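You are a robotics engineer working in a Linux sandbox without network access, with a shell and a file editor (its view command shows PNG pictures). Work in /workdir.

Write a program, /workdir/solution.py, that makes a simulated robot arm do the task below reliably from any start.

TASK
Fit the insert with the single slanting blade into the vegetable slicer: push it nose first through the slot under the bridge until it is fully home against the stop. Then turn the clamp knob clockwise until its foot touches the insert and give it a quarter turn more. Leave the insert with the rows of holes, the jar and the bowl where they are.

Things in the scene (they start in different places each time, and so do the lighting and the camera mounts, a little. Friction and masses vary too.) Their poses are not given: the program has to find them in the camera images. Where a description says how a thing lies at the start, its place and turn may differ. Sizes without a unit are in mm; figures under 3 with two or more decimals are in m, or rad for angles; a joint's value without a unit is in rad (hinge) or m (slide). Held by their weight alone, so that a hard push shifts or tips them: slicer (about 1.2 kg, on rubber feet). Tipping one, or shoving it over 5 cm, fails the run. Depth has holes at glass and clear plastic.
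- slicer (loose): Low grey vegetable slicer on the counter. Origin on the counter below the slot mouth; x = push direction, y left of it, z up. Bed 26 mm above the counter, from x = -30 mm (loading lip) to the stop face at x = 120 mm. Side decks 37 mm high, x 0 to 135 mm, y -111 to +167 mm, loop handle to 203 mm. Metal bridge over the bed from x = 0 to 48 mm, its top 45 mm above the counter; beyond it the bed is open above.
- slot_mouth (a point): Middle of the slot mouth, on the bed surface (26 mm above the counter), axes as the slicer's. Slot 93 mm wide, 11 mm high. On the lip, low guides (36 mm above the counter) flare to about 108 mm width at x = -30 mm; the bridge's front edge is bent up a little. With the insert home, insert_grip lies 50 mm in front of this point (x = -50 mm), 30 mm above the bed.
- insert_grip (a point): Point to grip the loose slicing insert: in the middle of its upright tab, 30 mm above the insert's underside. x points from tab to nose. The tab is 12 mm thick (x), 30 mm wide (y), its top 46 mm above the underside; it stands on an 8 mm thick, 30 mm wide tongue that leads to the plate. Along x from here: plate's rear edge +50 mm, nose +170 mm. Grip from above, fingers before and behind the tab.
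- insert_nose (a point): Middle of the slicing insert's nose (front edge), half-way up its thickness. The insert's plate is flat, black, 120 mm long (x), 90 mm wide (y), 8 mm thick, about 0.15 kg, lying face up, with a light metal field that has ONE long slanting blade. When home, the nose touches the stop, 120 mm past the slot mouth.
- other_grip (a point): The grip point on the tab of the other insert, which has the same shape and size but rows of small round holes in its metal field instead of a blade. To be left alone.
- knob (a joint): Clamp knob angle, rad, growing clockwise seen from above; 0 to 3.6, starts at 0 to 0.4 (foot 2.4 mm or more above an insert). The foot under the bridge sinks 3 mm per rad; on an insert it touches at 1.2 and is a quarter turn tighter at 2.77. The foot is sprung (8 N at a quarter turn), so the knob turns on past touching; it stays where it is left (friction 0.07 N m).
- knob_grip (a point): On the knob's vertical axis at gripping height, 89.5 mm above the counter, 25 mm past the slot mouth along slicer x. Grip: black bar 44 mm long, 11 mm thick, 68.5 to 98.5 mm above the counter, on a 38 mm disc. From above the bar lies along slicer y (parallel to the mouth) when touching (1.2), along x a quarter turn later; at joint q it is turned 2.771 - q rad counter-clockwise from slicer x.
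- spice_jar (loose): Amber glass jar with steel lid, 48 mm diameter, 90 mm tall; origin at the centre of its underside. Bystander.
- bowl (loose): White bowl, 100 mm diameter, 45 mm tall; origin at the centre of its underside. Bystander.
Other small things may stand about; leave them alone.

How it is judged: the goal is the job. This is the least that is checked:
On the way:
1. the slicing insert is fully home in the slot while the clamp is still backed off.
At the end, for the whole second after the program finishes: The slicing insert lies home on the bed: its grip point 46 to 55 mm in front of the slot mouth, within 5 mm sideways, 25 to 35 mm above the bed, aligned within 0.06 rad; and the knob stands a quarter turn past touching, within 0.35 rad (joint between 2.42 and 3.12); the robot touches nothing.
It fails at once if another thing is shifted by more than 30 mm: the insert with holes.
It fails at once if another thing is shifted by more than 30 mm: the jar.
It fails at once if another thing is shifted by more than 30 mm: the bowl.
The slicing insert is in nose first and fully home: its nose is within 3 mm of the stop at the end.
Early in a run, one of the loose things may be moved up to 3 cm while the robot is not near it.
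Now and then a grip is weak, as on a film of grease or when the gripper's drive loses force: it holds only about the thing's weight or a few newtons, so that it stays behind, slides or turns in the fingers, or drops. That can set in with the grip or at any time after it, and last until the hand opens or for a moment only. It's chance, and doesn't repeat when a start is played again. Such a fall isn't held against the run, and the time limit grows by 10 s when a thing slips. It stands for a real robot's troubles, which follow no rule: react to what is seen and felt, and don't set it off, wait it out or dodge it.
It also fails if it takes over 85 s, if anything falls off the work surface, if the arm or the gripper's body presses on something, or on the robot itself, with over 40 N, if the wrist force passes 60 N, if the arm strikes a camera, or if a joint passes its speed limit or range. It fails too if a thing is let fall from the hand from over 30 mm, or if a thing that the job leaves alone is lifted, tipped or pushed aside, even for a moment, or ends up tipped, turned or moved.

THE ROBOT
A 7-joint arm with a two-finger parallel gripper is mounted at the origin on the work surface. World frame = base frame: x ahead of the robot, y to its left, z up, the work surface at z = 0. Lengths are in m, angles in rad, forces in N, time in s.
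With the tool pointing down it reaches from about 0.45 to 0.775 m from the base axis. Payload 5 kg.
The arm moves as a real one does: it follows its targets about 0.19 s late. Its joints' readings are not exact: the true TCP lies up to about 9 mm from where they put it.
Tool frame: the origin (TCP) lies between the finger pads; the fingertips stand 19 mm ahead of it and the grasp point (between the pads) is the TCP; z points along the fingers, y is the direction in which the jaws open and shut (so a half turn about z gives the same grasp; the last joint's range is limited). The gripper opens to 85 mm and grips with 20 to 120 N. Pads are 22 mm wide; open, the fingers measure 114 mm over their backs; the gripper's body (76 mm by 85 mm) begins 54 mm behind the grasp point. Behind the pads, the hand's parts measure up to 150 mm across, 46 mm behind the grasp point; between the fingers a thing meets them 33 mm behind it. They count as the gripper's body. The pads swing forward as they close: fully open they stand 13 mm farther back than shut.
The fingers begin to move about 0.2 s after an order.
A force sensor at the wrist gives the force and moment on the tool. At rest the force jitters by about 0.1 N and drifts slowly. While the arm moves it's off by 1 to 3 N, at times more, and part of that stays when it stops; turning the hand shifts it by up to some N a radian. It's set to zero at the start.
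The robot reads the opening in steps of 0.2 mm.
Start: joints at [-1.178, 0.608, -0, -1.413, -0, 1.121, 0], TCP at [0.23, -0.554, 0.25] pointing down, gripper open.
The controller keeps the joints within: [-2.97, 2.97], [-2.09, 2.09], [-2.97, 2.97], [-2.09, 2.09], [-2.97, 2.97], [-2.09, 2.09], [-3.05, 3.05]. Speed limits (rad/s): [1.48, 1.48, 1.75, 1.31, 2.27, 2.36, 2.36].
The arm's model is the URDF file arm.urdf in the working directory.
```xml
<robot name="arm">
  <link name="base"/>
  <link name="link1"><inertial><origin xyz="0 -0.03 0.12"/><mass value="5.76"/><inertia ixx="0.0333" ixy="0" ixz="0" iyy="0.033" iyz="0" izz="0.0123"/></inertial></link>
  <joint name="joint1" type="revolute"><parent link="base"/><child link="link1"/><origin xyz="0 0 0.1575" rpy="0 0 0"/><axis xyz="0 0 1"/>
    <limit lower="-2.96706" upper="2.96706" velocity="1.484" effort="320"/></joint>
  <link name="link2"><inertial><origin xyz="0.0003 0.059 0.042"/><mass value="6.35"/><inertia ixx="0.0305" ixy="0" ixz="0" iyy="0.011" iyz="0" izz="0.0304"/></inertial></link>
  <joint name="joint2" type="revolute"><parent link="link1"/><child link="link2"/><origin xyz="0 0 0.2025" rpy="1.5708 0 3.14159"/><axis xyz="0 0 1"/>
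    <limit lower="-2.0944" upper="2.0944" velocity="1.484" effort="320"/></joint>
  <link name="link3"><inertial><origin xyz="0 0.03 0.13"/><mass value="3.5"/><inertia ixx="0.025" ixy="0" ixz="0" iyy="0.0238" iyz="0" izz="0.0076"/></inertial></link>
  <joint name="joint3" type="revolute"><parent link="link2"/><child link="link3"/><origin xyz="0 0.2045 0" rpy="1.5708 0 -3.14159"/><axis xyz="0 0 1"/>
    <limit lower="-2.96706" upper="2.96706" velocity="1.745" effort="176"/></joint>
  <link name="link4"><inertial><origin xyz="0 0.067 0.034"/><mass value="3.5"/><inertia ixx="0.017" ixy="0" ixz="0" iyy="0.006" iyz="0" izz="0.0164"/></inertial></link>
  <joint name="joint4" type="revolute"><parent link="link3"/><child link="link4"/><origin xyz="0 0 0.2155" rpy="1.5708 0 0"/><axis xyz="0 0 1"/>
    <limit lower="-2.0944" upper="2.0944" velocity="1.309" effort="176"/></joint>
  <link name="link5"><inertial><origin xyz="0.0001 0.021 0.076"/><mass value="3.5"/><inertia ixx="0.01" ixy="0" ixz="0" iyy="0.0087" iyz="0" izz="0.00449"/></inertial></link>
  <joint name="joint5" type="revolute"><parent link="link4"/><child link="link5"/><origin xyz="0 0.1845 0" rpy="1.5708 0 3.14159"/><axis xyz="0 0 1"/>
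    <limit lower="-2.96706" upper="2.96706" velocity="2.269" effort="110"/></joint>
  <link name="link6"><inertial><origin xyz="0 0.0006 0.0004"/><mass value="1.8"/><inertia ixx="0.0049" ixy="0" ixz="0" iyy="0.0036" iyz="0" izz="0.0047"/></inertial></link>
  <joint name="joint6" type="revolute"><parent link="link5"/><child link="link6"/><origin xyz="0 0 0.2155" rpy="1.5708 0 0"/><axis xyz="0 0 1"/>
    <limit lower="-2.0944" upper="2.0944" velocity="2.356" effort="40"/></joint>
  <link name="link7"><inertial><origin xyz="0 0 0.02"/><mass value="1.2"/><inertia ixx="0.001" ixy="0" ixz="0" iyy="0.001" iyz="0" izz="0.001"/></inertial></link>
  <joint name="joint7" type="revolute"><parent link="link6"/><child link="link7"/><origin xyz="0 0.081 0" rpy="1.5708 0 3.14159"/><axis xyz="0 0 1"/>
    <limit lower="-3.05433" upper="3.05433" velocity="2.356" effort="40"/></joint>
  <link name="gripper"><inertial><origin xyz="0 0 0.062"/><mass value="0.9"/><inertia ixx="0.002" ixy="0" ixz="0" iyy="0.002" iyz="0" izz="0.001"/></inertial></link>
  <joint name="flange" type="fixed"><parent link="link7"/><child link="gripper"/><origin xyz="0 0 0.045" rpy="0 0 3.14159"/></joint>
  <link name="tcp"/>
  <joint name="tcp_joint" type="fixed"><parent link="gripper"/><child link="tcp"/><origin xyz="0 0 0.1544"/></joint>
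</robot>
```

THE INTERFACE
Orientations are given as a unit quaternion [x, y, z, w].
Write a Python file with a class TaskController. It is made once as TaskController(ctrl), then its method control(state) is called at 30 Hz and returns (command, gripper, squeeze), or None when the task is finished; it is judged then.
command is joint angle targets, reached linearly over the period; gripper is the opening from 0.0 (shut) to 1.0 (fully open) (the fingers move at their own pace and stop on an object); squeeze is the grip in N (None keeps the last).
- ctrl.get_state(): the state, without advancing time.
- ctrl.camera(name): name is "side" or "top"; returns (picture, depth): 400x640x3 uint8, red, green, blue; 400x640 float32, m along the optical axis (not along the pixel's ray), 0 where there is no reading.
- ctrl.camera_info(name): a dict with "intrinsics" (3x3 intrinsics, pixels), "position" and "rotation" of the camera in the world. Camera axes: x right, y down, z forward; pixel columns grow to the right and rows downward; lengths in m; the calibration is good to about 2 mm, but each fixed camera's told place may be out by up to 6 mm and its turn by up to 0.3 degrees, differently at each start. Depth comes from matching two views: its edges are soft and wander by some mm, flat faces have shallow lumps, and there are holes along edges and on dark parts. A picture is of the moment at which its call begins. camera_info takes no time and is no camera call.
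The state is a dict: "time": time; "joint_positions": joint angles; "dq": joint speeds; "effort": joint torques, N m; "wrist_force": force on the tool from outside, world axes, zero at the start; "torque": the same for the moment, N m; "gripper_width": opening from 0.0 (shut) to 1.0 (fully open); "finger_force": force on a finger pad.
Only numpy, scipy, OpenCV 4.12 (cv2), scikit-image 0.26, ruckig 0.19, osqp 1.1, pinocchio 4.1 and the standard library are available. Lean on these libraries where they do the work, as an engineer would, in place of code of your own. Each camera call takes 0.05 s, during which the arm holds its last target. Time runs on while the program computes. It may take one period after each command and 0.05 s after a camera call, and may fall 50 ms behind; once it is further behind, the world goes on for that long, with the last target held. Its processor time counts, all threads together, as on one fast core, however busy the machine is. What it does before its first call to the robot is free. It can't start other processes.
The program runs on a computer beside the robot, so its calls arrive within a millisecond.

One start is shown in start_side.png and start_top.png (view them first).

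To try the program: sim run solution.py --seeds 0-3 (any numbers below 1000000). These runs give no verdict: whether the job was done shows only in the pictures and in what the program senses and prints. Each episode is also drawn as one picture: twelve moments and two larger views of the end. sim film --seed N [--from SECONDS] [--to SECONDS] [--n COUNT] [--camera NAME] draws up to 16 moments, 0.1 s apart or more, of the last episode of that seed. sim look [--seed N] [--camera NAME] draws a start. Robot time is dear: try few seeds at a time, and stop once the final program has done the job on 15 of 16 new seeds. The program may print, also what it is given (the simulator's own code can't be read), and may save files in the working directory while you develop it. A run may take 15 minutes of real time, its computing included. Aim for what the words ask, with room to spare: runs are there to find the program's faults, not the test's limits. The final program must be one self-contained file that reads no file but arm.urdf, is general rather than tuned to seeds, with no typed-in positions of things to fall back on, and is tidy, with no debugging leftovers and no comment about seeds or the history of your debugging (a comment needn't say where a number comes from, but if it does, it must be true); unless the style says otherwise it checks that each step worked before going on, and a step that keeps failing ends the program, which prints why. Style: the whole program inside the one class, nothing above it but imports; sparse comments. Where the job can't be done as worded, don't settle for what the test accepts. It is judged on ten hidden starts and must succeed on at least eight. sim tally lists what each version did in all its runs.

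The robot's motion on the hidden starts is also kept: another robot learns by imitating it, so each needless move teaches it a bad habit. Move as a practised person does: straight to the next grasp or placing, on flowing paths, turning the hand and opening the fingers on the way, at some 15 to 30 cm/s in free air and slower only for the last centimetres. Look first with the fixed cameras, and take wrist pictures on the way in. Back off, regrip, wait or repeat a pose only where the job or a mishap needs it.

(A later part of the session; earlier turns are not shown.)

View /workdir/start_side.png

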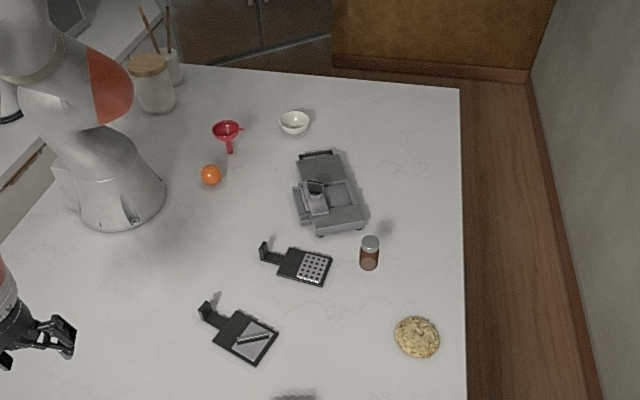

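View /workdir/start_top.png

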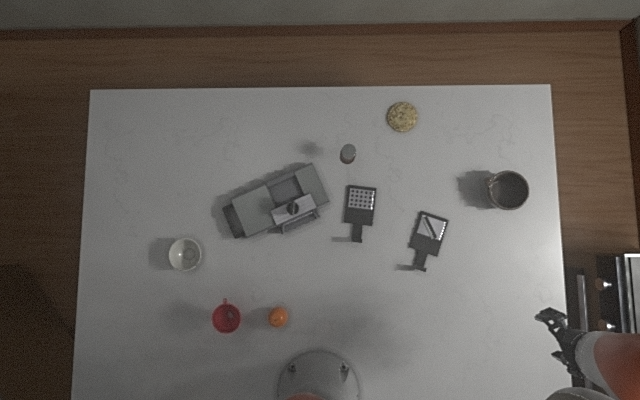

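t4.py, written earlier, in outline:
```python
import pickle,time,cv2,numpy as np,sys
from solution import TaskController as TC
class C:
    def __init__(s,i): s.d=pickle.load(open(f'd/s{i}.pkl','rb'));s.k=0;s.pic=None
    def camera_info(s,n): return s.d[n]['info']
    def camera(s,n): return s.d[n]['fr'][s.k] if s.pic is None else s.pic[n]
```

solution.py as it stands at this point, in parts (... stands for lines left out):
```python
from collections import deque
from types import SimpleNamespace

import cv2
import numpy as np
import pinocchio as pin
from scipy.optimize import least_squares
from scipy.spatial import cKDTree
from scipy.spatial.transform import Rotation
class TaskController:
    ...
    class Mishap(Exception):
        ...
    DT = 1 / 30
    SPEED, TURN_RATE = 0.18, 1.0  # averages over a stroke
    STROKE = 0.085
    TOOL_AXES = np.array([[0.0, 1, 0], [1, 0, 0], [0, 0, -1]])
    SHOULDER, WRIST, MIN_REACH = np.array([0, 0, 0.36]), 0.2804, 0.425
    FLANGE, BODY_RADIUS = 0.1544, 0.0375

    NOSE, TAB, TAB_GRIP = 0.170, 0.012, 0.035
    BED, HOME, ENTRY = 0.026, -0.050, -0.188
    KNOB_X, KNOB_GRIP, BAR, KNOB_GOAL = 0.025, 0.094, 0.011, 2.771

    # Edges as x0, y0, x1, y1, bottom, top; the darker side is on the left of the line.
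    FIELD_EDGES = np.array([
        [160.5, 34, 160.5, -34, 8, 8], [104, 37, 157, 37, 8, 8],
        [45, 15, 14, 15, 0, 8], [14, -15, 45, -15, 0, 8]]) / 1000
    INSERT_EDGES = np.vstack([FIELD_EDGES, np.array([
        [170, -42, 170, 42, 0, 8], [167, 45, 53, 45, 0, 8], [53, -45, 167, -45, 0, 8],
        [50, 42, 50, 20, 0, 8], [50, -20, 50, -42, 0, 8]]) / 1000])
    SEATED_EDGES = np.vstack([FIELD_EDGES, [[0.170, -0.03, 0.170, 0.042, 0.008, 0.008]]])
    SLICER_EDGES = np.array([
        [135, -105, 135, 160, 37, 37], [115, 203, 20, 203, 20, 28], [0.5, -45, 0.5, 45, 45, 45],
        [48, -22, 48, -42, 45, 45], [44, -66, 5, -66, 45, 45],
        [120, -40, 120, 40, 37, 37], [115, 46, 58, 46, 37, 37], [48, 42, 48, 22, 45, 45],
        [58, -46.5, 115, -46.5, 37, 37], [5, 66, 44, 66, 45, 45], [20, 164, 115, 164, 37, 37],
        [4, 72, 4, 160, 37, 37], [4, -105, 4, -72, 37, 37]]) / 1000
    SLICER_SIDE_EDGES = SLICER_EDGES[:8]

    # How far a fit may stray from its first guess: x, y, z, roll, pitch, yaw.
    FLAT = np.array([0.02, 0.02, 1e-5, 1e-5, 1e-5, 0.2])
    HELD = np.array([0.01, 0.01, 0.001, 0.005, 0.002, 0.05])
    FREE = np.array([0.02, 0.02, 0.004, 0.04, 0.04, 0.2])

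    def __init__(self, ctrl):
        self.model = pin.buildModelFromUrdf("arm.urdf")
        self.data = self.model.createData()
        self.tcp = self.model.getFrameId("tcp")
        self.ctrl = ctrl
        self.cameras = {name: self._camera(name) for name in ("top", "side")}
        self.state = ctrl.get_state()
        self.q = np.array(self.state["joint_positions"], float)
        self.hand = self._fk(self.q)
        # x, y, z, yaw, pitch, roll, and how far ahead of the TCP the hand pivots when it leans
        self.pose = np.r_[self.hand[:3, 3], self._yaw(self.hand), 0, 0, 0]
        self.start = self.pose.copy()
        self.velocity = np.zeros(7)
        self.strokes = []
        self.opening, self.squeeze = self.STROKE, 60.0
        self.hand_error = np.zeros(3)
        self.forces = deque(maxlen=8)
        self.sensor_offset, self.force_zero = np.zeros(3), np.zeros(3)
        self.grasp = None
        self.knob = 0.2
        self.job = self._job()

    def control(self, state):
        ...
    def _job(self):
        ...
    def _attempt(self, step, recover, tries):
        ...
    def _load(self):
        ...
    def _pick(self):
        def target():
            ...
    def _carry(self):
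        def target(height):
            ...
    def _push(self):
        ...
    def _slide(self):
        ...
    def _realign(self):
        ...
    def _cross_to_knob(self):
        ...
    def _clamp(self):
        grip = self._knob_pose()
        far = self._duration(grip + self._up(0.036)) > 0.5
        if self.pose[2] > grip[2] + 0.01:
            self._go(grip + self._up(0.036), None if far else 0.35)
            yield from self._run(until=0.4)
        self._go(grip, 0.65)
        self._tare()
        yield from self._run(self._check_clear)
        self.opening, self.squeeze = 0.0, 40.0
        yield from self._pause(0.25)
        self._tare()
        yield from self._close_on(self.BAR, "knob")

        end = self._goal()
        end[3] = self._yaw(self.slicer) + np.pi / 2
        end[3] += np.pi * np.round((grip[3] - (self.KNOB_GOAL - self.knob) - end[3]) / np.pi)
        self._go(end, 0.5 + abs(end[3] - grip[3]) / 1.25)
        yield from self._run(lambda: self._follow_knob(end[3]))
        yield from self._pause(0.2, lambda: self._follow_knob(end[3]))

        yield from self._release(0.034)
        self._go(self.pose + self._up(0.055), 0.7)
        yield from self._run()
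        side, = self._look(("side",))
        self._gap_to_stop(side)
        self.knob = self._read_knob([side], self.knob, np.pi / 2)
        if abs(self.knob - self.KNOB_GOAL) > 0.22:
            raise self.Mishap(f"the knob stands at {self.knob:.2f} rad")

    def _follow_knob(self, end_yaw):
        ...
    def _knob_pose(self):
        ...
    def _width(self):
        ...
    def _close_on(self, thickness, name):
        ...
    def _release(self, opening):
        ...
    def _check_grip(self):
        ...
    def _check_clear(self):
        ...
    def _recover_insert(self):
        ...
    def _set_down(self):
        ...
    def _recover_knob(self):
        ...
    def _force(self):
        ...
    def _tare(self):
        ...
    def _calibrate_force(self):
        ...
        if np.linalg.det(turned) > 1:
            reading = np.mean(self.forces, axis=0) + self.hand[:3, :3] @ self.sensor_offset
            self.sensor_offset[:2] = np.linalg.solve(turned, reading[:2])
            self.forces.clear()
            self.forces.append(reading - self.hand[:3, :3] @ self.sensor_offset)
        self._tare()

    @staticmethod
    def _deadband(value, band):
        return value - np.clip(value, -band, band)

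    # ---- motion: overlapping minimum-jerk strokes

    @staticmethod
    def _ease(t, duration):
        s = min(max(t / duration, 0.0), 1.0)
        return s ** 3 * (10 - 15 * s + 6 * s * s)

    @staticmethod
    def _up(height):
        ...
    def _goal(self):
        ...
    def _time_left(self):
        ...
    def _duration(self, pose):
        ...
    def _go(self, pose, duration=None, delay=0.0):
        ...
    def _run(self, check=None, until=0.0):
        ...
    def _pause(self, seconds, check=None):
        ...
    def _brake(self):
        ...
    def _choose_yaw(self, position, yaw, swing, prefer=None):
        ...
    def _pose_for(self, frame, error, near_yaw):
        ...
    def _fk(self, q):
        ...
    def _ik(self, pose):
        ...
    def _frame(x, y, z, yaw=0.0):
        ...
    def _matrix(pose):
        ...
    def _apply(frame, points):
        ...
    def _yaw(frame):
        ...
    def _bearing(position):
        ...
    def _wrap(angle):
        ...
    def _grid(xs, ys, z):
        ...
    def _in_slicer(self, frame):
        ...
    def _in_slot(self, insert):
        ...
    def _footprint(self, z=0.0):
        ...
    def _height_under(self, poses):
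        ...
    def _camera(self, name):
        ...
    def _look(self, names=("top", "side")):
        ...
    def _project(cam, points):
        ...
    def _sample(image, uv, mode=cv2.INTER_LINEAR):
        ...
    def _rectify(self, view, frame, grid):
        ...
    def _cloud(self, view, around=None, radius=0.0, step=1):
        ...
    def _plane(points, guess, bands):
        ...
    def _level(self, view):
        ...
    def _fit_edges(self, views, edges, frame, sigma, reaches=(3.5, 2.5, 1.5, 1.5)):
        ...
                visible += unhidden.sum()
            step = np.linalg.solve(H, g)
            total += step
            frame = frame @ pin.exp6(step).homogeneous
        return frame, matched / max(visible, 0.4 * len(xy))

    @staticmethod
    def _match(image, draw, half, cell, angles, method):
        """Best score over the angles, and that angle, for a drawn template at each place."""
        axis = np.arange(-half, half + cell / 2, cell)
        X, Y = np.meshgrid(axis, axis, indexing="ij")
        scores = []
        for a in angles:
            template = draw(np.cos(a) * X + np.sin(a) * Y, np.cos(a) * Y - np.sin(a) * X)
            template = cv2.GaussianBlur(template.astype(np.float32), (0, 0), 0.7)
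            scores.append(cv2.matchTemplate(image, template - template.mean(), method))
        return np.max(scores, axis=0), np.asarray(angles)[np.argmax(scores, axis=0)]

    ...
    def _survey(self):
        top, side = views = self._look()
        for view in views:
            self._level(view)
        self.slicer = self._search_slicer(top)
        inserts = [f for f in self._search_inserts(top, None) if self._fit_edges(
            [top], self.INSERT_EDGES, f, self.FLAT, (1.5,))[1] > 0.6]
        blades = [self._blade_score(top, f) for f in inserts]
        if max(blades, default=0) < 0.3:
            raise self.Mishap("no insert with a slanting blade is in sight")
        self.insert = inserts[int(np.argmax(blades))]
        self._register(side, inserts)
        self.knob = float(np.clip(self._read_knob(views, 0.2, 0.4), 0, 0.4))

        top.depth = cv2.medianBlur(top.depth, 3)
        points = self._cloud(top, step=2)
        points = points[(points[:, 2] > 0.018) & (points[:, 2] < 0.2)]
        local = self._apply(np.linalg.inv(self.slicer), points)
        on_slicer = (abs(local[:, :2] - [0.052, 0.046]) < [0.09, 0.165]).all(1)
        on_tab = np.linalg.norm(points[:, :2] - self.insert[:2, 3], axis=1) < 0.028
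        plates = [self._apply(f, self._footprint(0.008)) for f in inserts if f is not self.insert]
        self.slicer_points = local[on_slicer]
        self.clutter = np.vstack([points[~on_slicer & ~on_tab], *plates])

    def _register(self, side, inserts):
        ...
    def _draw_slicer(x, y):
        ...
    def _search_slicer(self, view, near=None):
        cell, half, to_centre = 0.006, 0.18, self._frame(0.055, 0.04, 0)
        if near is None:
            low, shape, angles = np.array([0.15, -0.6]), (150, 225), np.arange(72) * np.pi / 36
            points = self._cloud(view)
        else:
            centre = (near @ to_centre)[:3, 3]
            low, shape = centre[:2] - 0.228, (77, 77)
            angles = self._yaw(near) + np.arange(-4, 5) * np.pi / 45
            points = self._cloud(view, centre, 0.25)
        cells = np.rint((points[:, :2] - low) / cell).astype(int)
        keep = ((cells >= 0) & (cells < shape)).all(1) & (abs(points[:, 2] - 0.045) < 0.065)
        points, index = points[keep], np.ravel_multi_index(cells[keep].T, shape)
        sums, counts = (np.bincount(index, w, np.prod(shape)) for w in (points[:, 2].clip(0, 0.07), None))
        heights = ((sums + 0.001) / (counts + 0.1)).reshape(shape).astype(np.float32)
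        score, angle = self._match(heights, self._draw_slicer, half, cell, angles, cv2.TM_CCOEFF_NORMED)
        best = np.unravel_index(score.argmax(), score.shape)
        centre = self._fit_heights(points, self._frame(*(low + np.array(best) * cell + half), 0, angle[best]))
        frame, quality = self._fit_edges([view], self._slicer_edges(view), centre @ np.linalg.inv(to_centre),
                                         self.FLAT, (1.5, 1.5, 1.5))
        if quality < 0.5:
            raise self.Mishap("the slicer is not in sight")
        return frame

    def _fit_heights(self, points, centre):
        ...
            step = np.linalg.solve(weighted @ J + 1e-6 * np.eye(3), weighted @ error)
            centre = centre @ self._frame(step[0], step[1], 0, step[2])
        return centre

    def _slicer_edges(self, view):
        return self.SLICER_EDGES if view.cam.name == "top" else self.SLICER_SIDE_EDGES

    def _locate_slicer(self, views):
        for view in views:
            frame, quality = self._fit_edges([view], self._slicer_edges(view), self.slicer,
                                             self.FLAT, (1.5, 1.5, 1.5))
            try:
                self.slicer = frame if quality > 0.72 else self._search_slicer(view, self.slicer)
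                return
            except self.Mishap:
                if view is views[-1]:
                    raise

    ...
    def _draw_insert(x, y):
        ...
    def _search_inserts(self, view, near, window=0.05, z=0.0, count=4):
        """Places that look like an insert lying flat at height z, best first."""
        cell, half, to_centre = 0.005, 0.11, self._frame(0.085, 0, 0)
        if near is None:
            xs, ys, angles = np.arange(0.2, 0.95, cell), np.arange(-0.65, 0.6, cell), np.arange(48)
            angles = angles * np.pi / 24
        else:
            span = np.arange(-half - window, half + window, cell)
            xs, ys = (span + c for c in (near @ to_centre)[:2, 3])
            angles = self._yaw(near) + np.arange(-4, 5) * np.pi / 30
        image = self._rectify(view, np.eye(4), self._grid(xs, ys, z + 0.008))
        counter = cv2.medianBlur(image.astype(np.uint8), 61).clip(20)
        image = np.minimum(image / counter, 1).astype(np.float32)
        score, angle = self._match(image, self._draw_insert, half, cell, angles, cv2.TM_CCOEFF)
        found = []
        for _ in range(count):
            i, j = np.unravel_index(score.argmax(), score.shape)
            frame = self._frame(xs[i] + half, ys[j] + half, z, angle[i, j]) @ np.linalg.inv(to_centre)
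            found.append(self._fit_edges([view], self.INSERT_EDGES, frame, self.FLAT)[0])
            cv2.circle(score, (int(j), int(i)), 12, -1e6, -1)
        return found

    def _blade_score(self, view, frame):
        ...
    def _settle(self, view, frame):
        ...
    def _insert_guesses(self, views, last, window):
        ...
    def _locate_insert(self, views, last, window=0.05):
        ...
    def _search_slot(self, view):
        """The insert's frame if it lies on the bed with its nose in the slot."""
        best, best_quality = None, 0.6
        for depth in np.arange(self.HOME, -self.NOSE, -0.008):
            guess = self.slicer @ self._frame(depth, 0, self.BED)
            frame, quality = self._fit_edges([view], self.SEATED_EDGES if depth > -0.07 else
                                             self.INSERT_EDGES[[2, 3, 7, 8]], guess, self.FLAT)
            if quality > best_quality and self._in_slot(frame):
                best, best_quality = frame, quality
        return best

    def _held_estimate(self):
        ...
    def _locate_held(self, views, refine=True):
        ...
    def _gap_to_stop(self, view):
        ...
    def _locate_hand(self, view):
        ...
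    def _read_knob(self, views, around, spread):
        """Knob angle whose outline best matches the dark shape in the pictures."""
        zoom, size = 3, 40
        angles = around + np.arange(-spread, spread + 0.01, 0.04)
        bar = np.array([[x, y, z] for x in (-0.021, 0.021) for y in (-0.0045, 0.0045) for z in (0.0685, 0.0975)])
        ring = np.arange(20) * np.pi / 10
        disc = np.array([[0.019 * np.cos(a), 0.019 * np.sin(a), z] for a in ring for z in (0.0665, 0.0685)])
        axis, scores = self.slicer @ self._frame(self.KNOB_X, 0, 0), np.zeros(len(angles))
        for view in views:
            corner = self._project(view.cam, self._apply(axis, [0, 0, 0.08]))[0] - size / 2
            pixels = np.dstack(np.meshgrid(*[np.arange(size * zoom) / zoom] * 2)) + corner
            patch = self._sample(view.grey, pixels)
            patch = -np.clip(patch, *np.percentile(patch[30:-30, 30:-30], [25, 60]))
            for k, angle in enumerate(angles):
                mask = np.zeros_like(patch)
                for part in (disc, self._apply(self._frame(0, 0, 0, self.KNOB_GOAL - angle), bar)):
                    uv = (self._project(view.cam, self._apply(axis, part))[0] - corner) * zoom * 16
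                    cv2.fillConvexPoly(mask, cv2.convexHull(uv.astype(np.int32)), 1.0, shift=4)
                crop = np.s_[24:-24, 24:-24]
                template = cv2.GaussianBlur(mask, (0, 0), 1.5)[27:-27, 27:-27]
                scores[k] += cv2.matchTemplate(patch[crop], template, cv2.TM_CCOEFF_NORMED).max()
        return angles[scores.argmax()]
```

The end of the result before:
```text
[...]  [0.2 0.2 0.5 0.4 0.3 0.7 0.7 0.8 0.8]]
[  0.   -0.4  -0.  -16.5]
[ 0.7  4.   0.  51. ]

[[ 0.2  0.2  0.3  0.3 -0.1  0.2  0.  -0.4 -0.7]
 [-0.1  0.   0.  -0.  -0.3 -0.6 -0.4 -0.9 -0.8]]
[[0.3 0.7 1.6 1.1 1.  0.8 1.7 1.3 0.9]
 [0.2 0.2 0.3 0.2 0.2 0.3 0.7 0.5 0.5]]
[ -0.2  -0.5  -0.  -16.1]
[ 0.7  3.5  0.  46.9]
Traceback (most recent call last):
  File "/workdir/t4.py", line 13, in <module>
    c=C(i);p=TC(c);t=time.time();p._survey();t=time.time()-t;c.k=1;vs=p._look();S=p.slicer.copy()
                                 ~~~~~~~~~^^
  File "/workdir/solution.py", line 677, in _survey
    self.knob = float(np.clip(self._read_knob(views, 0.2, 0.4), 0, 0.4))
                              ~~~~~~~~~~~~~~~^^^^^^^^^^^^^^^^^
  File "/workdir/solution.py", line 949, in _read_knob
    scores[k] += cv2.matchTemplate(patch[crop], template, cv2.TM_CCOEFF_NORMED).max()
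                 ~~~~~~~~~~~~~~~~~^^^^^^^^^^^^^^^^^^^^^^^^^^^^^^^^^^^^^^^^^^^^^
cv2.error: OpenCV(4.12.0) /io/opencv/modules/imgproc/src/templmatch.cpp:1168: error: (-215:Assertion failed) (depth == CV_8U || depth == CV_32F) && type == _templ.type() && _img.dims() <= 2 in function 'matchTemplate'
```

```bash
cd /workdir; python - <<'E'
s=open('solution.py').read()
s=s.replace("patch = -np.clip(patch, *np.percentile(patch[30:-30, 30:-30], [25, 60]))","patch = -np.clip(patch, *np.percentile(patch[30:-30, 30:-30], [25, 60]).tolist())")
a=s.index("    FIELD_EDGES = ");b=s.index("    SEATED_EDGES")
s=s[:a]+'''    FIELD_EDGES = np.array([
        [160.5, 34, 160.5, -34, 8, 8], [104, 37, 157, 37, 8, 8],
        [45, 15, 14, 15, 2, 6], [14, -15, 45, -15, 2, 6]]) / 1000
    INSERT_EDGES = np.vstack([FIELD_EDGES, np.array([
        [170, -42, 170, 42, 2, 6], [167, 45, 53, 45, 2, 6], [53, -45, 167, -45, 2, 6],
        [50.5, 42, 50.5, 20, 2, 6], [50.5, -20, 50.5, -42, 2, 6]]) / 1000])
'''+s[b:]
open('solution.py','w').write(s)
E
wc -l solution.py; python t4.py | grep -E "knob" | cut -c1-140
cat > t7.py <<'E'
from t4 import *
for i in range(12):
    c=C(i);p=TC(c);p._survey();vs=p._look()
    for v in vs: print(i,v.cam.name,[(f(T)[[0,1,3]].round(),'%.2f'%p._fit_edges([v],p.INSERT_EDGES,T,p.FLAT,(1.5,))[1]) for T in p._search_inserts(v,None)])
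E
python t7.py | sed 's/array//g'
```

```text
950 solution.py
0 t 0.30 knob 0.12 -0.05 0.19 (0.120) side S [-0.1 -1.6  0.   7.2] blade ['0.61', '0.54'] I [ 0.5 -0.5 -0.   7.3] True
1 t 0.31 knob 0.08 0.11 0.03 (0.120) side S [-0.  -0.3 -0.   3.9] blade ['0.56', '0.60'] I [ 0.1 -0.6 -0.   4.1] True
2 t 0.30 knob 0.28 0.15 0.27 (0.120) side S [-0.3 -2.3  0.   8.1] blade ['0.64', '0.41'] I [-0.3  1.2 -0.   3.4] True
3 t 0.28 knob 0.12 0.03 0.27 (0.117) side S [-0.7 -2.8 -0.   7.4] blade ['0.53', '0.33'] I [-0.5  0.9 -0.   0.9] True
4 t 0.28 knob 0.40 0.27 0.51 (0.120) side S [-0.2 -0.8  0.   0.1] blade ['0.62', '0.48'] I [ 0.1  0.1 -0.   4. ] True
5 t 0.29 knob 0.40 0.43 0.43 (0.118) side S [-0.7 -2.5  0.  21.7] blade ['0.64', '0.49'] I [-0.2  0.6 -0.   3.2] False
6 t 0.29 knob 0.04 -0.01 -0.09 (0.120) side S [-0.3 -1.3  0.  11.2] blade ['0.68', '0.53'] I [-0.1  0.1 -0.   3.5] True
7 t 0.30 knob 0.12 0.03 0.31 (0.118) side S [ 0.1 -0.2  0.   5.9] blade ['0.57', '0.58'] I [-0.  -1.  -0.   5.3] True
8 t 0.30 knob 0.04 0.03 0.11 (0.116) side S [-0.3 -1.1 -0.   4.1] blade ['0.67', '0.52'] I [-0.   0.4 -0.   2.3] True
9 t 0.30 knob 0.24 -1.09 0.31 (0.118) side S [-0.5 -1.8 -0.  22.2] blade ['0.60', '0.59'] I [ 0.4  0.4 -0.  -1.3] False
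10 t 0.30 knob 0.40 0.27 0.43 (0.118) side S [-0.  -0.6  0.   9.3] blade ['0.63', '0.55'] I [ 0.1 -0.4  0.   4.3] True
11 t 0.29 knob 0.12 -0.17 0.19 (0.121) side S [0.5 0.6 0.  2.9] blade ['0.70', '0.52'] I [-0.6 -0.8 -0.   7.2] True
  home     0.120 [ 0.3 -1.3  2. ] ('gap inf', 'knob 0.29', array([-143.4, -424. ,    0. , -446. ,   -0. ,   -0. ]))
  up       0.120 [-0.6 -1.3  1. ] ('gap 33.2', 'knob 0.29', array([ -83.2,   10.9,   26. , -129.1,   -0. ,   -0. ]))
  overknob 0.115 [ 0.6 -3.   2. ] ('gap 32.9', 'knob 0.29', array([ -82.9,   11.4,   26. , -130.2,   -0. ,   -0. ]))
  turned   0.115 [ 1.2 -2.9  2. ] ('gap 33.0', 'knob 0.29', array([ -83. ,   11.8,   26. , -132.8,   -0. ,   -0. ]))
  end      0.122 [ 0.7 -2.7  2. ] ('gap 32.8', 'knob 0.29', array([ -82.8,   12.1,   26. , -132.8,   -0. ,   -0. ]))
  home     0.097 [-5.1  1.6  1. ] ('gap -1.4', 'knob 0.41', array([-48.6,   3.8,  26. ,  -3.5,  -0. ,   0. ]))
  up       0.074 [-5.8  0.   3. ] ('gap -1.3', 'knob 0.05', array([-48.7,   2.6,  26. ,   1.9,  -0. ,   0. ]))
  overknob 0.076 [-6.3  2.5 -0. ] ('gap -1.2', 'knob 0.69', array([-48.8,   2.7,  26. ,   2.3,  -0. ,   0. ]))
  turned   0.076 [-5.3 -0.2  2. ] ('gap -1.3', 'knob 2.61', array([-48.7,   2.2,  26. ,   8.7,  -0. ,   0. ]))
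  end      0.076 [-4.7  3.  -0. ] ('gap -1.3', 'knob 2.69', array([-48.7,   2.7,  26. ,   3.9,  -0. ,   0. ]))
  home     0.100 [ 0.1 -3.6  1. ] ('gap 0.9', 'knob 0.25', array([-50.9,   4. ,  26. ,  -8.8,   0. ,   0. ]))
  up       0.085 [ 2.9 -4.7  2. ] ('gap 1.1', 'knob 0.25', array([-51.1,   2.6,  26. ,  -3.2,  -0. ,   0. ]))
  overknob 0.074 [ 1.5 -2.3 -0. ] ('gap 1.0', 'knob 0.25', array([-51. ,   2.4,  26. ,  -2. ,  -0. ,   0. ]))
  turned   0.074 [ 0.2 -3.2  1. ] ('gap 2.3', 'knob 0.09', array([-52.3,   3.5,  26. ,  -8.3,  -0. ,   0. ]))
  end      0.072 [ 1.9 -2.8 -0. ] ('gap 1.9', 'knob 2.61', array([-51.9,   3.4,  26. ,  -6.4,  -0. ,   0. ]))
0 top [(([ 392., -270.,  152.]), '0.95'), (([ 488.,  -61., -391.]), '0.96'), (([  610.,  -451., -1654.]), '0.21'), (([ 477., -300., 2343.]), '0.07')]
0 side [(([ 487.,  -61., -387.]), '1.00'), (([ 392., -270.,  159.]), '1.00'), (([ 516., -511.,   70.]), '0.21'), (([ 672., -495.,  224.]), '0.53')]
1 top [(([ 503., -292.,  123.]), '1.00'), (([ 475.,  -98., -118.]), '0.98'), (([  593.,  -455., -1540.]), '0.19'), (([  722.,  -265., -3019.]), '0.69')]
1 side [(([ 475.,  -98., -113.]), '1.00'), (([ 503., -293.,  127.]), '1.00'), (([ 612., -493.,  193.]), '0.53'), (([ 357., -543.,  193.]), '0.53')]
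2 top [(([ 492.,  -72., -167.]), '0.95'), (([  622.,  -455., -1641.]), '0.30'), (([ 467., -232., -445.]), '0.95'), (([593., 348., 301.]), '0.12')]
2 side [(([ 467., -231., -442.]), '0.97'), (([ 492.,  -72., -162.]), '1.00'), (([ 667., -510.,  214.]), '0.53'), (([ 752., -491.,  213.]), '0.53')]
3 top [(([ 425., -341.,   24.]), '1.00'), (([ 460., -104., -482.]), '1.00'), (([  669.,  -468., -2189.]), '0.36'), (([  509.,  -304., -2417.]), '0.05')]
3 side [(([ 460., -103., -480.]), '1.00'), (([ 425., -340.,   26.]), '1.00'), (([ 252., -552.,  179.]), '0.53'), (([ 417., -522.,  180.]), '0.53')]
4 top [(([  599.,  -454., -1618.]), '0.29'), (([ 491., -200., -138.]), '0.93'), (([ 426., -107.,  208.]), '0.94'), (([  595.,  -385., -1628.]), '0.17')]
4 side [(([ 491., -200., -134.]), '1.00'), (([ 426., -108.,  213.]), '1.00'), (([ 749., -481.,  262.]), '0.53'), (([ 673., -501.,  262.]), '0.53')]
5 top [(([  593.,  -461., -1511.]), '0.26'), (([ 488., -244., -407.]), '0.92'), (([ 462., -159.,  130.]), '0.94'), (([ 540., -313., 1764.]), '0.16')]
5 side [(([ 489., -243., -404.]), '0.96'), (([ 463., -159.,  132.]), '1.00'), (([ 452., -530.,  223.]), '0.53'), (([ 342., -555.,  223.]), '0.53')]
6 top [(([ 468., -155.,  -66.]), '0.99'), (([ 439., -329.,  -34.]), '0.92'), (([  600.,  -452., -1591.]), '0.12'), (([ 546., -204., 2157.]), '0.07')]
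6 side [(([ 439., -329.,  -30.]), '0.97'), (([ 468., -155.,  -63.]), '1.00'), (([ 452., -540.,  229.]), '0.53'), (([ 513., -526.,  228.]), '0.53')]
7 top [(([ 483., -269.,  404.]), '0.94'), (([432., -66.,  38.]), '0.92'), (([  614.,  -449., -1757.]), '0.27'), (([ 520.,  -99., 2395.]), '0.07')]
7 side [(([ 484., -270.,  409.]), '1.00'), (([431., -66.,  40.]), '1.00'), (([ 352., -558.,  183.]), '0.53'), (([ 527., -525.,  183.]), '0.53')]
8 top [(([ 483.,  -81., -180.]), '0.93'), (([ 484., -322.,  128.]), '0.98'), (([ 534., -475., -958.]), '0.13'), (([ 563., -348., 2453.]), '0.12')]
8 side [(([ 483.,  -80., -178.]), '0.99'), (([ 484., -322.,  129.]), '1.00'), (([ 428., -550.,  269.]), '0.53'), (([ 574., -510.,  269.]), '0.53')]
9 top [(([ 554., -143.,  537.]), '0.98'), (([ 484., -266., -506.]), '0.94'), (([  627.,  -457., -1773.]), '0.23'), (([ 644., -135., 2742.]), '0.05')]
9 side [(([ 554., -142.,  535.]), '1.00'), (([ 484., -266., -503.]), '0.92'), (([ 518., -528.,  243.]), '0.53'), (([ 753., -470.,  243.]), '0.53')]
10 top [(([  611.,  -451., -1681.]), '0.28'), (([ 465., -148.,  115.]), '0.96'), (([ 417., -299.,   93.]), '0.95'), (([ 545., -177., 2393.]), '0.07')]
10 side [(([ 643., -510.,  261.]), '0.52'), (([ 509., -546.,  261.]), '0.53'), (([ 568., -530.,  261.]), '0.53'), (([ 438., -565.,  261.]), '0.53')]
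11 top [(([ 450.,  -21., -415.]), '0.95'), (([ 488., -357.,  181.]), '0.96'), (([  590.,  -456., -1501.]), '0.32'), (([  705.,  -318., -2963.]), '0.64')]
11 side [(([ 449.,  -22., -408.]), '1.00'), (([ 488., -359.,  183.]), '1.00'), (([ 488., -534.,  244.]), '0.53'), (([ 428., -549.,  244.]), '0.53')]
```

```bash
cd /workdir; python - <<'E'
s=open('solution.py').read()
def rep(a,b):
    global s
    assert s.count(a)==1,(s.count(a),a); s=s.replace(a,b)
rep('''        [48, -22, 48, -42, 45, 45], [44, -66, 5, -66, 45, 45],
        [120, -40, 120, 40, 37, 37], [115, 46, 58, 46, 37, 37], [48, 42, 48, 22, 45, 45],
''','''        [44, -66, 5, -66, 45, 45], [120, -40, 120, 40, 37, 37],
        [48, -22, 48, -42, 45, 45], [48, 42, 48, 22, 45, 45], [115, 45, 58, 45, 37, 37],
''')
rep("SLICER_EDGES[:8]","SLICER_EDGES[:5]")
rep("def _match(image, draw, half, cell, angles, method):","def _match(image, draw, half, cell, angles, noise):")
rep('''            scores.append(cv2.matchTemplate(image, template - template.mean(), method))
        return np.max(scores, axis=0), np.asarray(angles)[np.argmax(scores, axis=0)]''',
'''            scores.append(cv2.matchTemplate(image, template, cv2.TM_CCOEFF) / template.std())
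        box = np.full(X.shape, 1 / X.size, np.float32)
        mean, square = (cv2.matchTemplate(i, box, cv2.TM_CCORR) for i in (image, image ** 2))
        spread = np.sqrt(square - mean ** 2 + noise ** 2)
        return np.max(scores, axis=0) / spread, angles[np.argmax(scores, axis=0)]''')
rep("angles, cv2.TM_CCOEFF_NORMED)\n        best","angles, 0.004)\n        best")
rep("angles, cv2.TM_CCOEFF)\n        found","angles, 0.1)\n        found")
rep("        image = np.minimum(image / counter, 1).astype(np.float32)","        image = np.where(image > 0, np.minimum(image / counter, 1), 1).astype(np.float32)")
rep("(1.5,))[1] > 0.6]","(1.5,))[1] > 0.75]")
rep('''        self._register(side, inserts)
''','''        self._register(side, inserts)
        self._locate_slicer(views)
''')
a=s.index("    def _locate_slicer");b=s.index("    @staticmethod\n    def _draw_insert")
s=s[:a]+'''    def _track_slicer(self, view, guess):
        frame, quality = self._fit_edges([view], self._slicer_edges(view), guess, self.FLAT, (2, 1.5, 1.5))
        return frame if quality > 0.72 else self._search_slicer(view, guess)

    def _locate_slicer(self, views):
        """Highlights bias the side view, so it only follows changes since the last look from above."""
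        side = views[-1]
        if len(views) > 1:
            with suppress(self.Mishap):
                self.slicer = self._track_slicer(views[0], self.slicer)
                seen = self._fit_edges([side], self.SLICER_SIDE_EDGES, self.slicer, self.FLAT, (2, 1.5, 1.5))[0]
                self.side_bias = self._in_slicer(seen)
                return
        self.slicer = self._track_slicer(side, self.slicer @ self.side_bias) @ np.linalg.inv(self.side_bias)

'''+s[b:]
rep("from collections import deque\n","from collections import deque\nfrom contextlib import suppress\n")
rep("        self.grasp = None\n        self.knob","        self.side_bias = np.eye(4)\n        self.grasp = None\n        self.knob")
rep('''            if quality > best_quality and self._in_slot(frame):
                best, best_quality = frame, quality''','''            if quality > best_quality and self._in_slot(frame):
                tab = self._apply(frame, [0, 0, 0.034])
                has_tab = (np.linalg.norm(self._cloud(view, tab, 0.03) - tab, axis=1) < 0.017).sum() > 8
                if has_tab or self._blade_score(view, frame) > 0.3:
                    best, best_quality = frame, quality''')
rep("self.KNOB_GOAL) > 0.22:","self.KNOB_GOAL) > 0.35:")
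rep('''        yield from self._close_on(self.BAR, "knob")
''','''        yield from self._close_on(self.BAR, "knob")
        flush = self._width()
''')
rep('''        yield from self._pause(0.2, lambda: self._follow_knob(end[3]))
''','''        yield from self._pause(0.2, lambda: self._follow_knob(end[3]))
        if self._width() > flush + 0.0012:
            raise self.Mishap("the knob lags behind the fingers")
''')
open('solution.py','w').write(s)
E
python t7.py | sed 's/array//g'|cut -c1-150; python t4.py | cut -c1-170
cat > devtail.py <<'E'

import pickle, time
Base=TaskController
class TaskController(Base):
    HOOK=None
    def __init__(s,ctrl):
        s.log=[];s.pics=[];s.tag='';s.t0=None
        super().__init__(ctrl)
    def f(s,T): return np.array2string(np.r_[T[:3,3]*1e3,s._yaw(T)*1e3,np.arcsin(-T[2,0])*1e3,np.arcsin(T[2,1])*1e3],precision=1,suppress_small=True)
    def say(s,*a): print('  [%.2f]'%s.ctrl.get_state()['time'],*a)
    def _look(s,names=("top","side")):
        v=super()._look(names);s.pics.append((s.state['time'],[(x.cam.name,x.grey.astype('uint8'),x.depth.astype('float16'),x.hand) for x in v]));return v
    def _locate_held(s,v,refine=True):
        g=s.grasp.copy();super()._locate_held(v,True);s.say('held',s.f(g),'->',s.f(s.grasp))
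        if not refine:s.grasp=g
    def _locate_hand(s,v): super()._locate_hand(v);s.say('hand',(s.hand_error*1e3).round(1))
    def _locate_slicer(s,v):
        S=s.slicer.copy();super()._locate_slicer(v);s.say('slicer',len(v),s.f(np.linalg.inv(S)@s.slicer))
    def _locate_insert(s,v,last,window=.05):
        I=super()._locate_insert(v,last,window);s.say('insert',s.f(I),'moved',s.f(np.linalg.inv(last)@I));return I
    def _gap_to_stop(s,v):
        k=None if s.grasp is None else s.f(s._in_slicer(v.hand@s.grasp));g=super()._gap_to_stop(v);s.say('gap %.1f'%(g*1e3),s.f(s._in_slicer(s.insert)),'kin',k);return g
    def _read_knob(s,*a): k=super()._read_knob(*a);s.say('knob %.2f'%k);return k
    def _job(s):
        try: yield from super()._job()
        except s.Mishap as e: print('Stopped',e)
        s.say('END');s.S=s.slicer.copy();s.grasp=None
        p=s.pose.copy();p[2]=.22;s._go(p,.8);p=p.copy();p[:2]=.42,-.3;p[3]+=s._bearing(p)-s._bearing(s.pose);s._go(p,1.6,.3);yield from s._run();yield from s._pause(.1)
        v=s._look();S=s._search_slicer(v[0]);s.slicer=S
        I,q=s._fit_edges(v[:1],s.SEATED_EDGES,S@s._frame(-.05,0,.026),s.FLAT)
        pts=s._apply(np.linalg.inv(S),s._cloud(v[0],S[:3,3],.08));pts=pts[(pts[:,2]>.085)&(pts[:,2]<.11)&(np.hypot(pts[:,0]-.025,pts[:,1])<.035)];w=np.linalg.eigh(np.cov(pts[:,:2].T))[1][:,1]
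        s.say('CHECK insert',s.f(s._in_slicer(I)),'q %.2f'%q,'knob(depth) %.2f'%(2.771-np.arctan(w[1]/w[0])),'slicer moved',s.f(np.linalg.inv(s.S0)@S))
    def _push(s):
        s.S0=s.slicer.copy();yield from super()._push()
    def control(s,st):
        if s.HOOK: s.HOOK(st)
        r=super().control(st)
        g=s.job;names=[]
        while g is not None and hasattr(g,'gi_code'): names.append(g.gi_code.co_name);g=g.gi_yieldfrom
        tag=([n for n in names if n not in('_job','_attempt','_load','_run','_pause')] or ['-'])[-1]
        s.log.append((tag,dict(st,wrist_force=s._force()),s.pose.copy(),s.hand))
        if r is None:
            pickle.dump(dict(log=s.log,pics=s.pics,S=getattr(s,'S0',s.slicer),cams={n:(c.K,c.R,c.p) for n,c in s.cameras.items()}),open('d/r%.0f_%.0f.pkl'%tuple(s.cameras['top'].p[:2]*1e4),'wb'));print('  log d/r%.0f_%.0f.pkl'%tuple(s.cameras['top'].p[:2]*1e4))
        return r
E
cat solution.py devtail.py > dev.py
```

```text
0 top [(([ 488.,  -61., -391.]), '0.96'), (([ 392., -270.,  152.]), '0.95'), (([  610.,  -451., -1654.]), '0.21'), (([ 730.,  333., 2773.]), '0.12')]
0 side [(([ 487.,  -61., -387.]), '1.00'), (([ 393., -270.,  160.]), '1.00'), (([ 621.,  215., 1290.]), '0.27'), (([ 477., -298., 2422.]), '0.07')]
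1 top [(([ 503., -292.,  123.]), '1.00'), (([ 475.,  -98., -118.]), '0.98'), (([ 546., -146., 2118.]), '0.05'), (([  905.,  -238., -2666.]), '0.15')]
1 side [(([ 475.,  -98., -113.]), '1.00'), (([ 503., -293.,  127.]), '1.00'), (([ 694., -123., 3029.]), '0.66'), (([  722.,  -265., -3017.]), '0.66')]
2 top [(([ 492.,  -72., -167.]), '0.95'), (([ 467., -232., -445.]), '0.95'), (([593., 348., 301.]), '0.12'), (([  622.,  -455., -1641.]), '0.30')]
2 side [(([ 492.,  -72., -162.]), '1.00'), (([ 467., -231., -442.]), '0.98'), (([ 659.,  227., 1548.]), '0.48'), (([ 754., -152., 1045.]), '0.12')]
3 top [(([ 460., -104., -482.]), '1.00'), (([ 425., -341.,   24.]), '1.00'), (([  509.,  -304., -2417.]), '0.05'), (([  727.,   494., -2669.]), '0.20'
3 side [(([ 425., -340.,   26.]), '1.00'), (([ 460., -103., -480.]), '1.00'), (([ 504., -375., 2332.]), '0.08'), (([ 633.,  339., 1516.]), '0.19')]
4 top [(([ 491., -200., -138.]), '0.93'), (([ 426., -107.,  208.]), '0.94'), (([  599.,  -454., -1618.]), '0.29'), (([  608.,   450., -1059.]), '0.23'
4 side [(([ 491., -200., -134.]), '1.00'), (([ 426., -108.,  214.]), '1.00'), (([  686.,   423., -2073.]), '0.06'), (([ 779.,  -87., 1027.]), '0.09')]
5 top [(([ 488., -244., -407.]), '0.92'), (([ 462., -159.,  130.]), '0.94'), (([  593.,  -461., -1511.]), '0.26'), (([  729.,   411., -1993.]), '0.19'
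5 side [(([ 489., -243., -404.]), '0.96'), (([ 463., -159.,  133.]), '1.00'), (([ 694.,  196., 1658.]), '0.29'), (([ 691., -330., 2735.]), '0.63')]
6 top [(([ 468., -155.,  -66.]), '0.99'), (([ 439., -329.,  -34.]), '0.92'), (([561., 420., 579.]), '0.08'), (([  600.,  -452., -1591.]), '0.12')]
6 side [(([ 439., -329.,  -30.]), '0.97'), (([ 468., -155.,  -62.]), '1.00'), (([ 623.,  308., 1678.]), '0.15'), (([ 660., -336., 3112.]), '0.63')]
7 top [(([ 483., -269.,  404.]), '0.94'), (([432., -66.,  38.]), '0.92'), (([  614.,  -449., -1757.]), '0.27'), (([618., 401., 114.]), '0.23')]
7 side [(([ 484., -270.,  409.]), '1.00'), (([431., -66.,  40.]), '1.00'), (([ 655.,  280., 1205.]), '0.27'), (([  652.,   -57., -3100.]), '0.70')]
8 top [(([ 483.,  -81., -180.]), '0.93'), (([ 484., -322.,  128.]), '0.98'), (([ 534., -475., -958.]), '0.13'), (([  699.,   475., -2833.]), '0.10')]
8 side [(([ 484., -322.,  130.]), '1.00'), (([ 483.,  -80., -178.]), '0.99'), (([ 623.,  318., 1400.]), '0.11'), (([ 884.,  -53., 2994.]), '0.09')]
9 top [(([ 554., -143.,  537.]), '0.98'), (([ 484., -266., -506.]), '0.94'), (([  627.,  -457., -1773.]), '0.23'), (([637., 356., 281.]), '0.21')]
9 side [(([ 554., -142.,  536.]), '1.00'), (([ 484., -266., -503.]), '0.92'), (([  801.,   403., -2812.]), '0.50'), (([ 644., -139., 2708.]), '0.05')]
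10 top [(([ 465., -148.,  115.]), '0.96'), (([ 417., -299.,   93.]), '0.95'), (([  611.,  -451., -1681.]), '0.28'), (([695., 250., 267.]), '0.09')]
10 side [(([ 465., -148.,  118.]), '1.00'), (([ 417., -299.,   98.]), '1.00'), (([ 724.,  126., 1368.]), '0.46'), (([  637.,  -278., -3044.]), '0.66')
11 top [(([ 450.,  -21., -415.]), '0.95'), (([ 488., -357.,  181.]), '0.96'), (([  590.,  -456., -1501.]), '0.32'), (([679., 251., 219.]), '0.12')]
11 side [(([ 488., -358.,  184.]), '1.00'), (([ 449.,  -22., -407.]), '1.00'), (([  705.,  -318., -2957.]), '0.65'), (([ 651., -109., 2734.]), '0.67')
0 t 0.36 knob 0.12 -0.05 0.19 (0.126) side S [-0.   0.   0.  -0.3] blade ['0.61', '0.54'] I [ 0.6 -0.4 -0.   7.9] True
1 t 0.41 knob 0.08 0.11 0.03 (0.128) side S [ 0. -0. -0. -0.] blade ['0.56', '0.60'] I [ 0.1 -0.6 -0.   4.3] True
2 t 0.34 knob 0.28 0.15 0.27 (0.140) side S [ 0.1 -0.2  0.   1.5] blade ['0.64', '0.41'] I [-0.3  1.1 -0.   3.5] True
3 t 0.33 knob 0.12 0.03 0.27 (0.132) side S [-0.1  0.1 -0.  -0.5] blade ['0.53', '0.29'] I [-0.6  1.1 -0.   1.3] True
4 t 0.35 knob 0.40 0.27 0.51 (0.133) side S [-0.1  0.1  0.  -2.2] blade ['0.62', '0.49'] I [ 0.1  0.  -0.   4.1] True
5 t 0.34 knob 0.40 0.39 0.51 (0.147) side S [ 0.1 -0.3  0.   2.8] blade ['0.64', '0.48'] I [-0.2  0.6 -0.   3.5] True
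6 t 0.32 knob 0.00 -0.01 -0.09 (0.133) side S [-0.  -0.   0.   0.7] blade ['0.68', '0.52'] I [-0.1  0.1 -0.   3.6] True
7 t 0.37 knob 0.12 0.03 0.31 (0.148) side S [-0.   0.   0.  -0.3] blade ['0.57', '0.58'] I [-0.  -1.  -0.   5.2] True
8 t 0.36 knob 0.04 0.03 0.11 (0.128) side S [ 0.  -0.1  0.   0.6] blade ['0.67', '0.49'] I [-0.1  0.5 -0.   2.7] True
9 t 0.35 knob 0.24 -1.09 0.35 (0.142) side S [-0.1 -0.2 -0.   3.2] blade ['0.60', '0.58'] I [ 0.4  0.5 -0.  -0.8] True
10 t 0.35 knob 0.40 0.27 0.43 (0.160) side S [-0.  -0.   0.  -0.3] blade ['0.63', '0.56'] I [ 0.1 -0.4  0.   4.6] True
11 t 0.39 knob 0.12 -0.17 0.19 (0.170) side S [0.  0.  0.  0.3] blade ['0.70', '0.50'] I [-0.7 -0.8 -0.   7.7] True
run 0
  hover    0.028 [-2.2 -1.5  1. ] [ 467.1 -230.9    0.  -445.2   -0.    -0. ]
  low      0.025 [-1.4  1.4 -2. ] [ 467.3 -230.6    0.  -446.3   -0.    -0. ]
  closed   0.094 [-2.4  0.2 -1. ] ((array([ -2.3,   0.9, -35.2,   0. ,   0. ,  -0. ]), array([611.3, 196. ,   0. ,  -8.4,   0. ,   0. ])), array([ -3.3,   0.5, -34.5,  -6
  pre      0.022 [-1.1 -0.8  1. ] ('', array([ -1.5,  -2.4, -36.2, -11.5,   0.3,  -5.2]), array([-192.4,  -29.6,   43.9,   -4.3,    0.5,   -5.3]))
  touch    0.020 [-1.  -1.3  1. ] ('', array([ -0.2,  -4.6, -33.1,   0.2,  -2.4,  -8.7]), array([-195.1,  -14.9,   32.7,  -54.2,   -3.7,   -8.2]))
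  home     0.119 [ 0.2 -1.3  2. ] ('gap inf', 'knob 0.33', array([-140.7, -427.2,    0. , -438.5,   -0. ,   -0. ]))
  up       0.119 [-0.7 -1.3  1. ] ('gap inf', 'knob 0.33', array([-140.7, -427.3,    0. , -438.4,   -0. ,   -0. ]))
  overknob 0.137 [ 0.6 -3.   2. ] ('gap inf', 'knob 0.33', array([-140.3, -427.4,    0. , -437.9,   -0. ,   -0. ]))
  turned   0.139 [ 1.1 -2.9  2. ] ('gap inf', 'knob 0.33', array([-140.6, -427.2,    0. , -438.4,   -0. ,   -0. ]))
  end      0.131 [ 0.6 -2.7  2. ] ('gap inf', 'knob 0.29', array([-141.2, -427. ,    0. , -439.5,   -0. ,   -0. ]))
run 1
  hover    0.016 [-6.8  1.9 -0. ] [ 502.9 -292.8   -0.   127.1    0.    -0. ]
  low      0.019 [-10.1   1.2  -1. ] [ 502.9 -292.7   -0.   126.3    0.    -0. ]
  closed   0.036 [-7.6  1.9 -0. ] ((array([ -7.3,   0.8, -35.2,  -0. ,   0. ,  -0. ]), array([618. , 112.8,  -0. , 425.1,   0. ,  -0. ])), array([ -8.8,   0.5, -35.3,  -2
  pre      0.021 [-8.3  2.4  1. ] ('', array([ -7.2,   0.1, -34.3, -14.9,  -0.5,  -8.6]), array([-183.4,    0.5,   45.9,  -16.3,   -0.3,   -8.5]))
  touch    0.021 [-6.3  1.3  3. ] ('', array([ -7.2,  -0.7, -33.2,  -6.1,  -1.2,  -9.5]), array([-185. ,   -1.1,   27.5,   11.9,   -1.6,   -9.7]))
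  home     0.123 [-5.2  1.6  1. ] ('gap -1.3', 'knob 0.41', array([-48.7,   4.2,  26. ,   1.9,  -0. ,   0. ]))
  up       0.082 [-5.9 -0.   3. ] ('gap -1.2', 'knob 0.01', array([-48.8,   2.8,  26. ,   7.3,  -0. ,   0. ]))
  overknob 0.087 [-6.4  2.5 -0. ] ('gap -1.2', 'knob 0.65', array([-48.8,   2.7,  26. ,   7.7,  -0. ,   0. ]))
  turned   0.078 [-5.4 -0.2  2. ] ('gap -1.2', 'knob 2.61', array([-48.8,   2.4,  26. ,  14.1,  -0. ,   0. ]))
  end      0.100 [-4.8  3.  -0. ] ('gap -1.3', 'knob 2.73', array([-48.7,   3. ,  26. ,  10. ,  -0. ,   0. ]))
run 2
  hover    0.017 [ 0.2  2.5 -0. ] [ 392.2 -269.7    0.   155.    -0.    -0. ]
  low      0.016 [0.3 1.9 1. ] [ 392.3 -270.     0.   157.3   -0.    -0. ]
  closed   0.027 [-0.7  2.2 -0. ] ((array([ -0.3,  -0.7, -35.1,   0. ,   0. ,   0. ]), array([594.8, 156.9,  -0. , -47.6,   0. ,  -0. ])), array([ -2.8,  -0.7, -35.1,  -9
  pre      0.021 [ 2.4 -1.3  1. ] ('', array([  0.2,  -8.5, -36.3,  -8.7,  -0.1, -10.7]), array([-181.5,   -9.3,   43.9,   16.8,    0.1,  -10.7]))
  touch    0.019 [ 1.8 -1.   1. ] ('', array([  0.5,  -9.7, -34.7,  -3.7,  -1.3, -13.6]), array([-184. ,   -1. ,   27.1,   -7.1,   -1.7,  -13.5]))
  home     0.101 [-0.1 -3.5  1. ] ('gap 1.2', 'knob 0.17', array([-51.2,   2.4,  26. ,  -3.9,   0. ,   0. ]))
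  up       0.074 [ 2.7 -4.6  2. ] ('gap 1.4', 'knob 0.17', array([-51.4,   0.8,  26. ,   2.2,  -0. ,   0. ]))
  overknob 0.075 [ 1.3 -2.1 -0. ] ('gap 1.3', 'knob 0.21', array([-51.3,   0.9,  26. ,   3.5,  -0. ,   0. ]))
  turned   0.074 [ 0. -3.  1.] ('gap 2.5', 'knob 0.09', array([-52.5,   1.6,  26. ,  -1.9,  -0. ,   0. ]))
  end      0.075 [ 1.8 -2.6 -0. ] ('gap 2.3', 'knob 2.57', array([-52.3,   1.6,  26. ,  -0.9,  -0. ,   0. ]))
```

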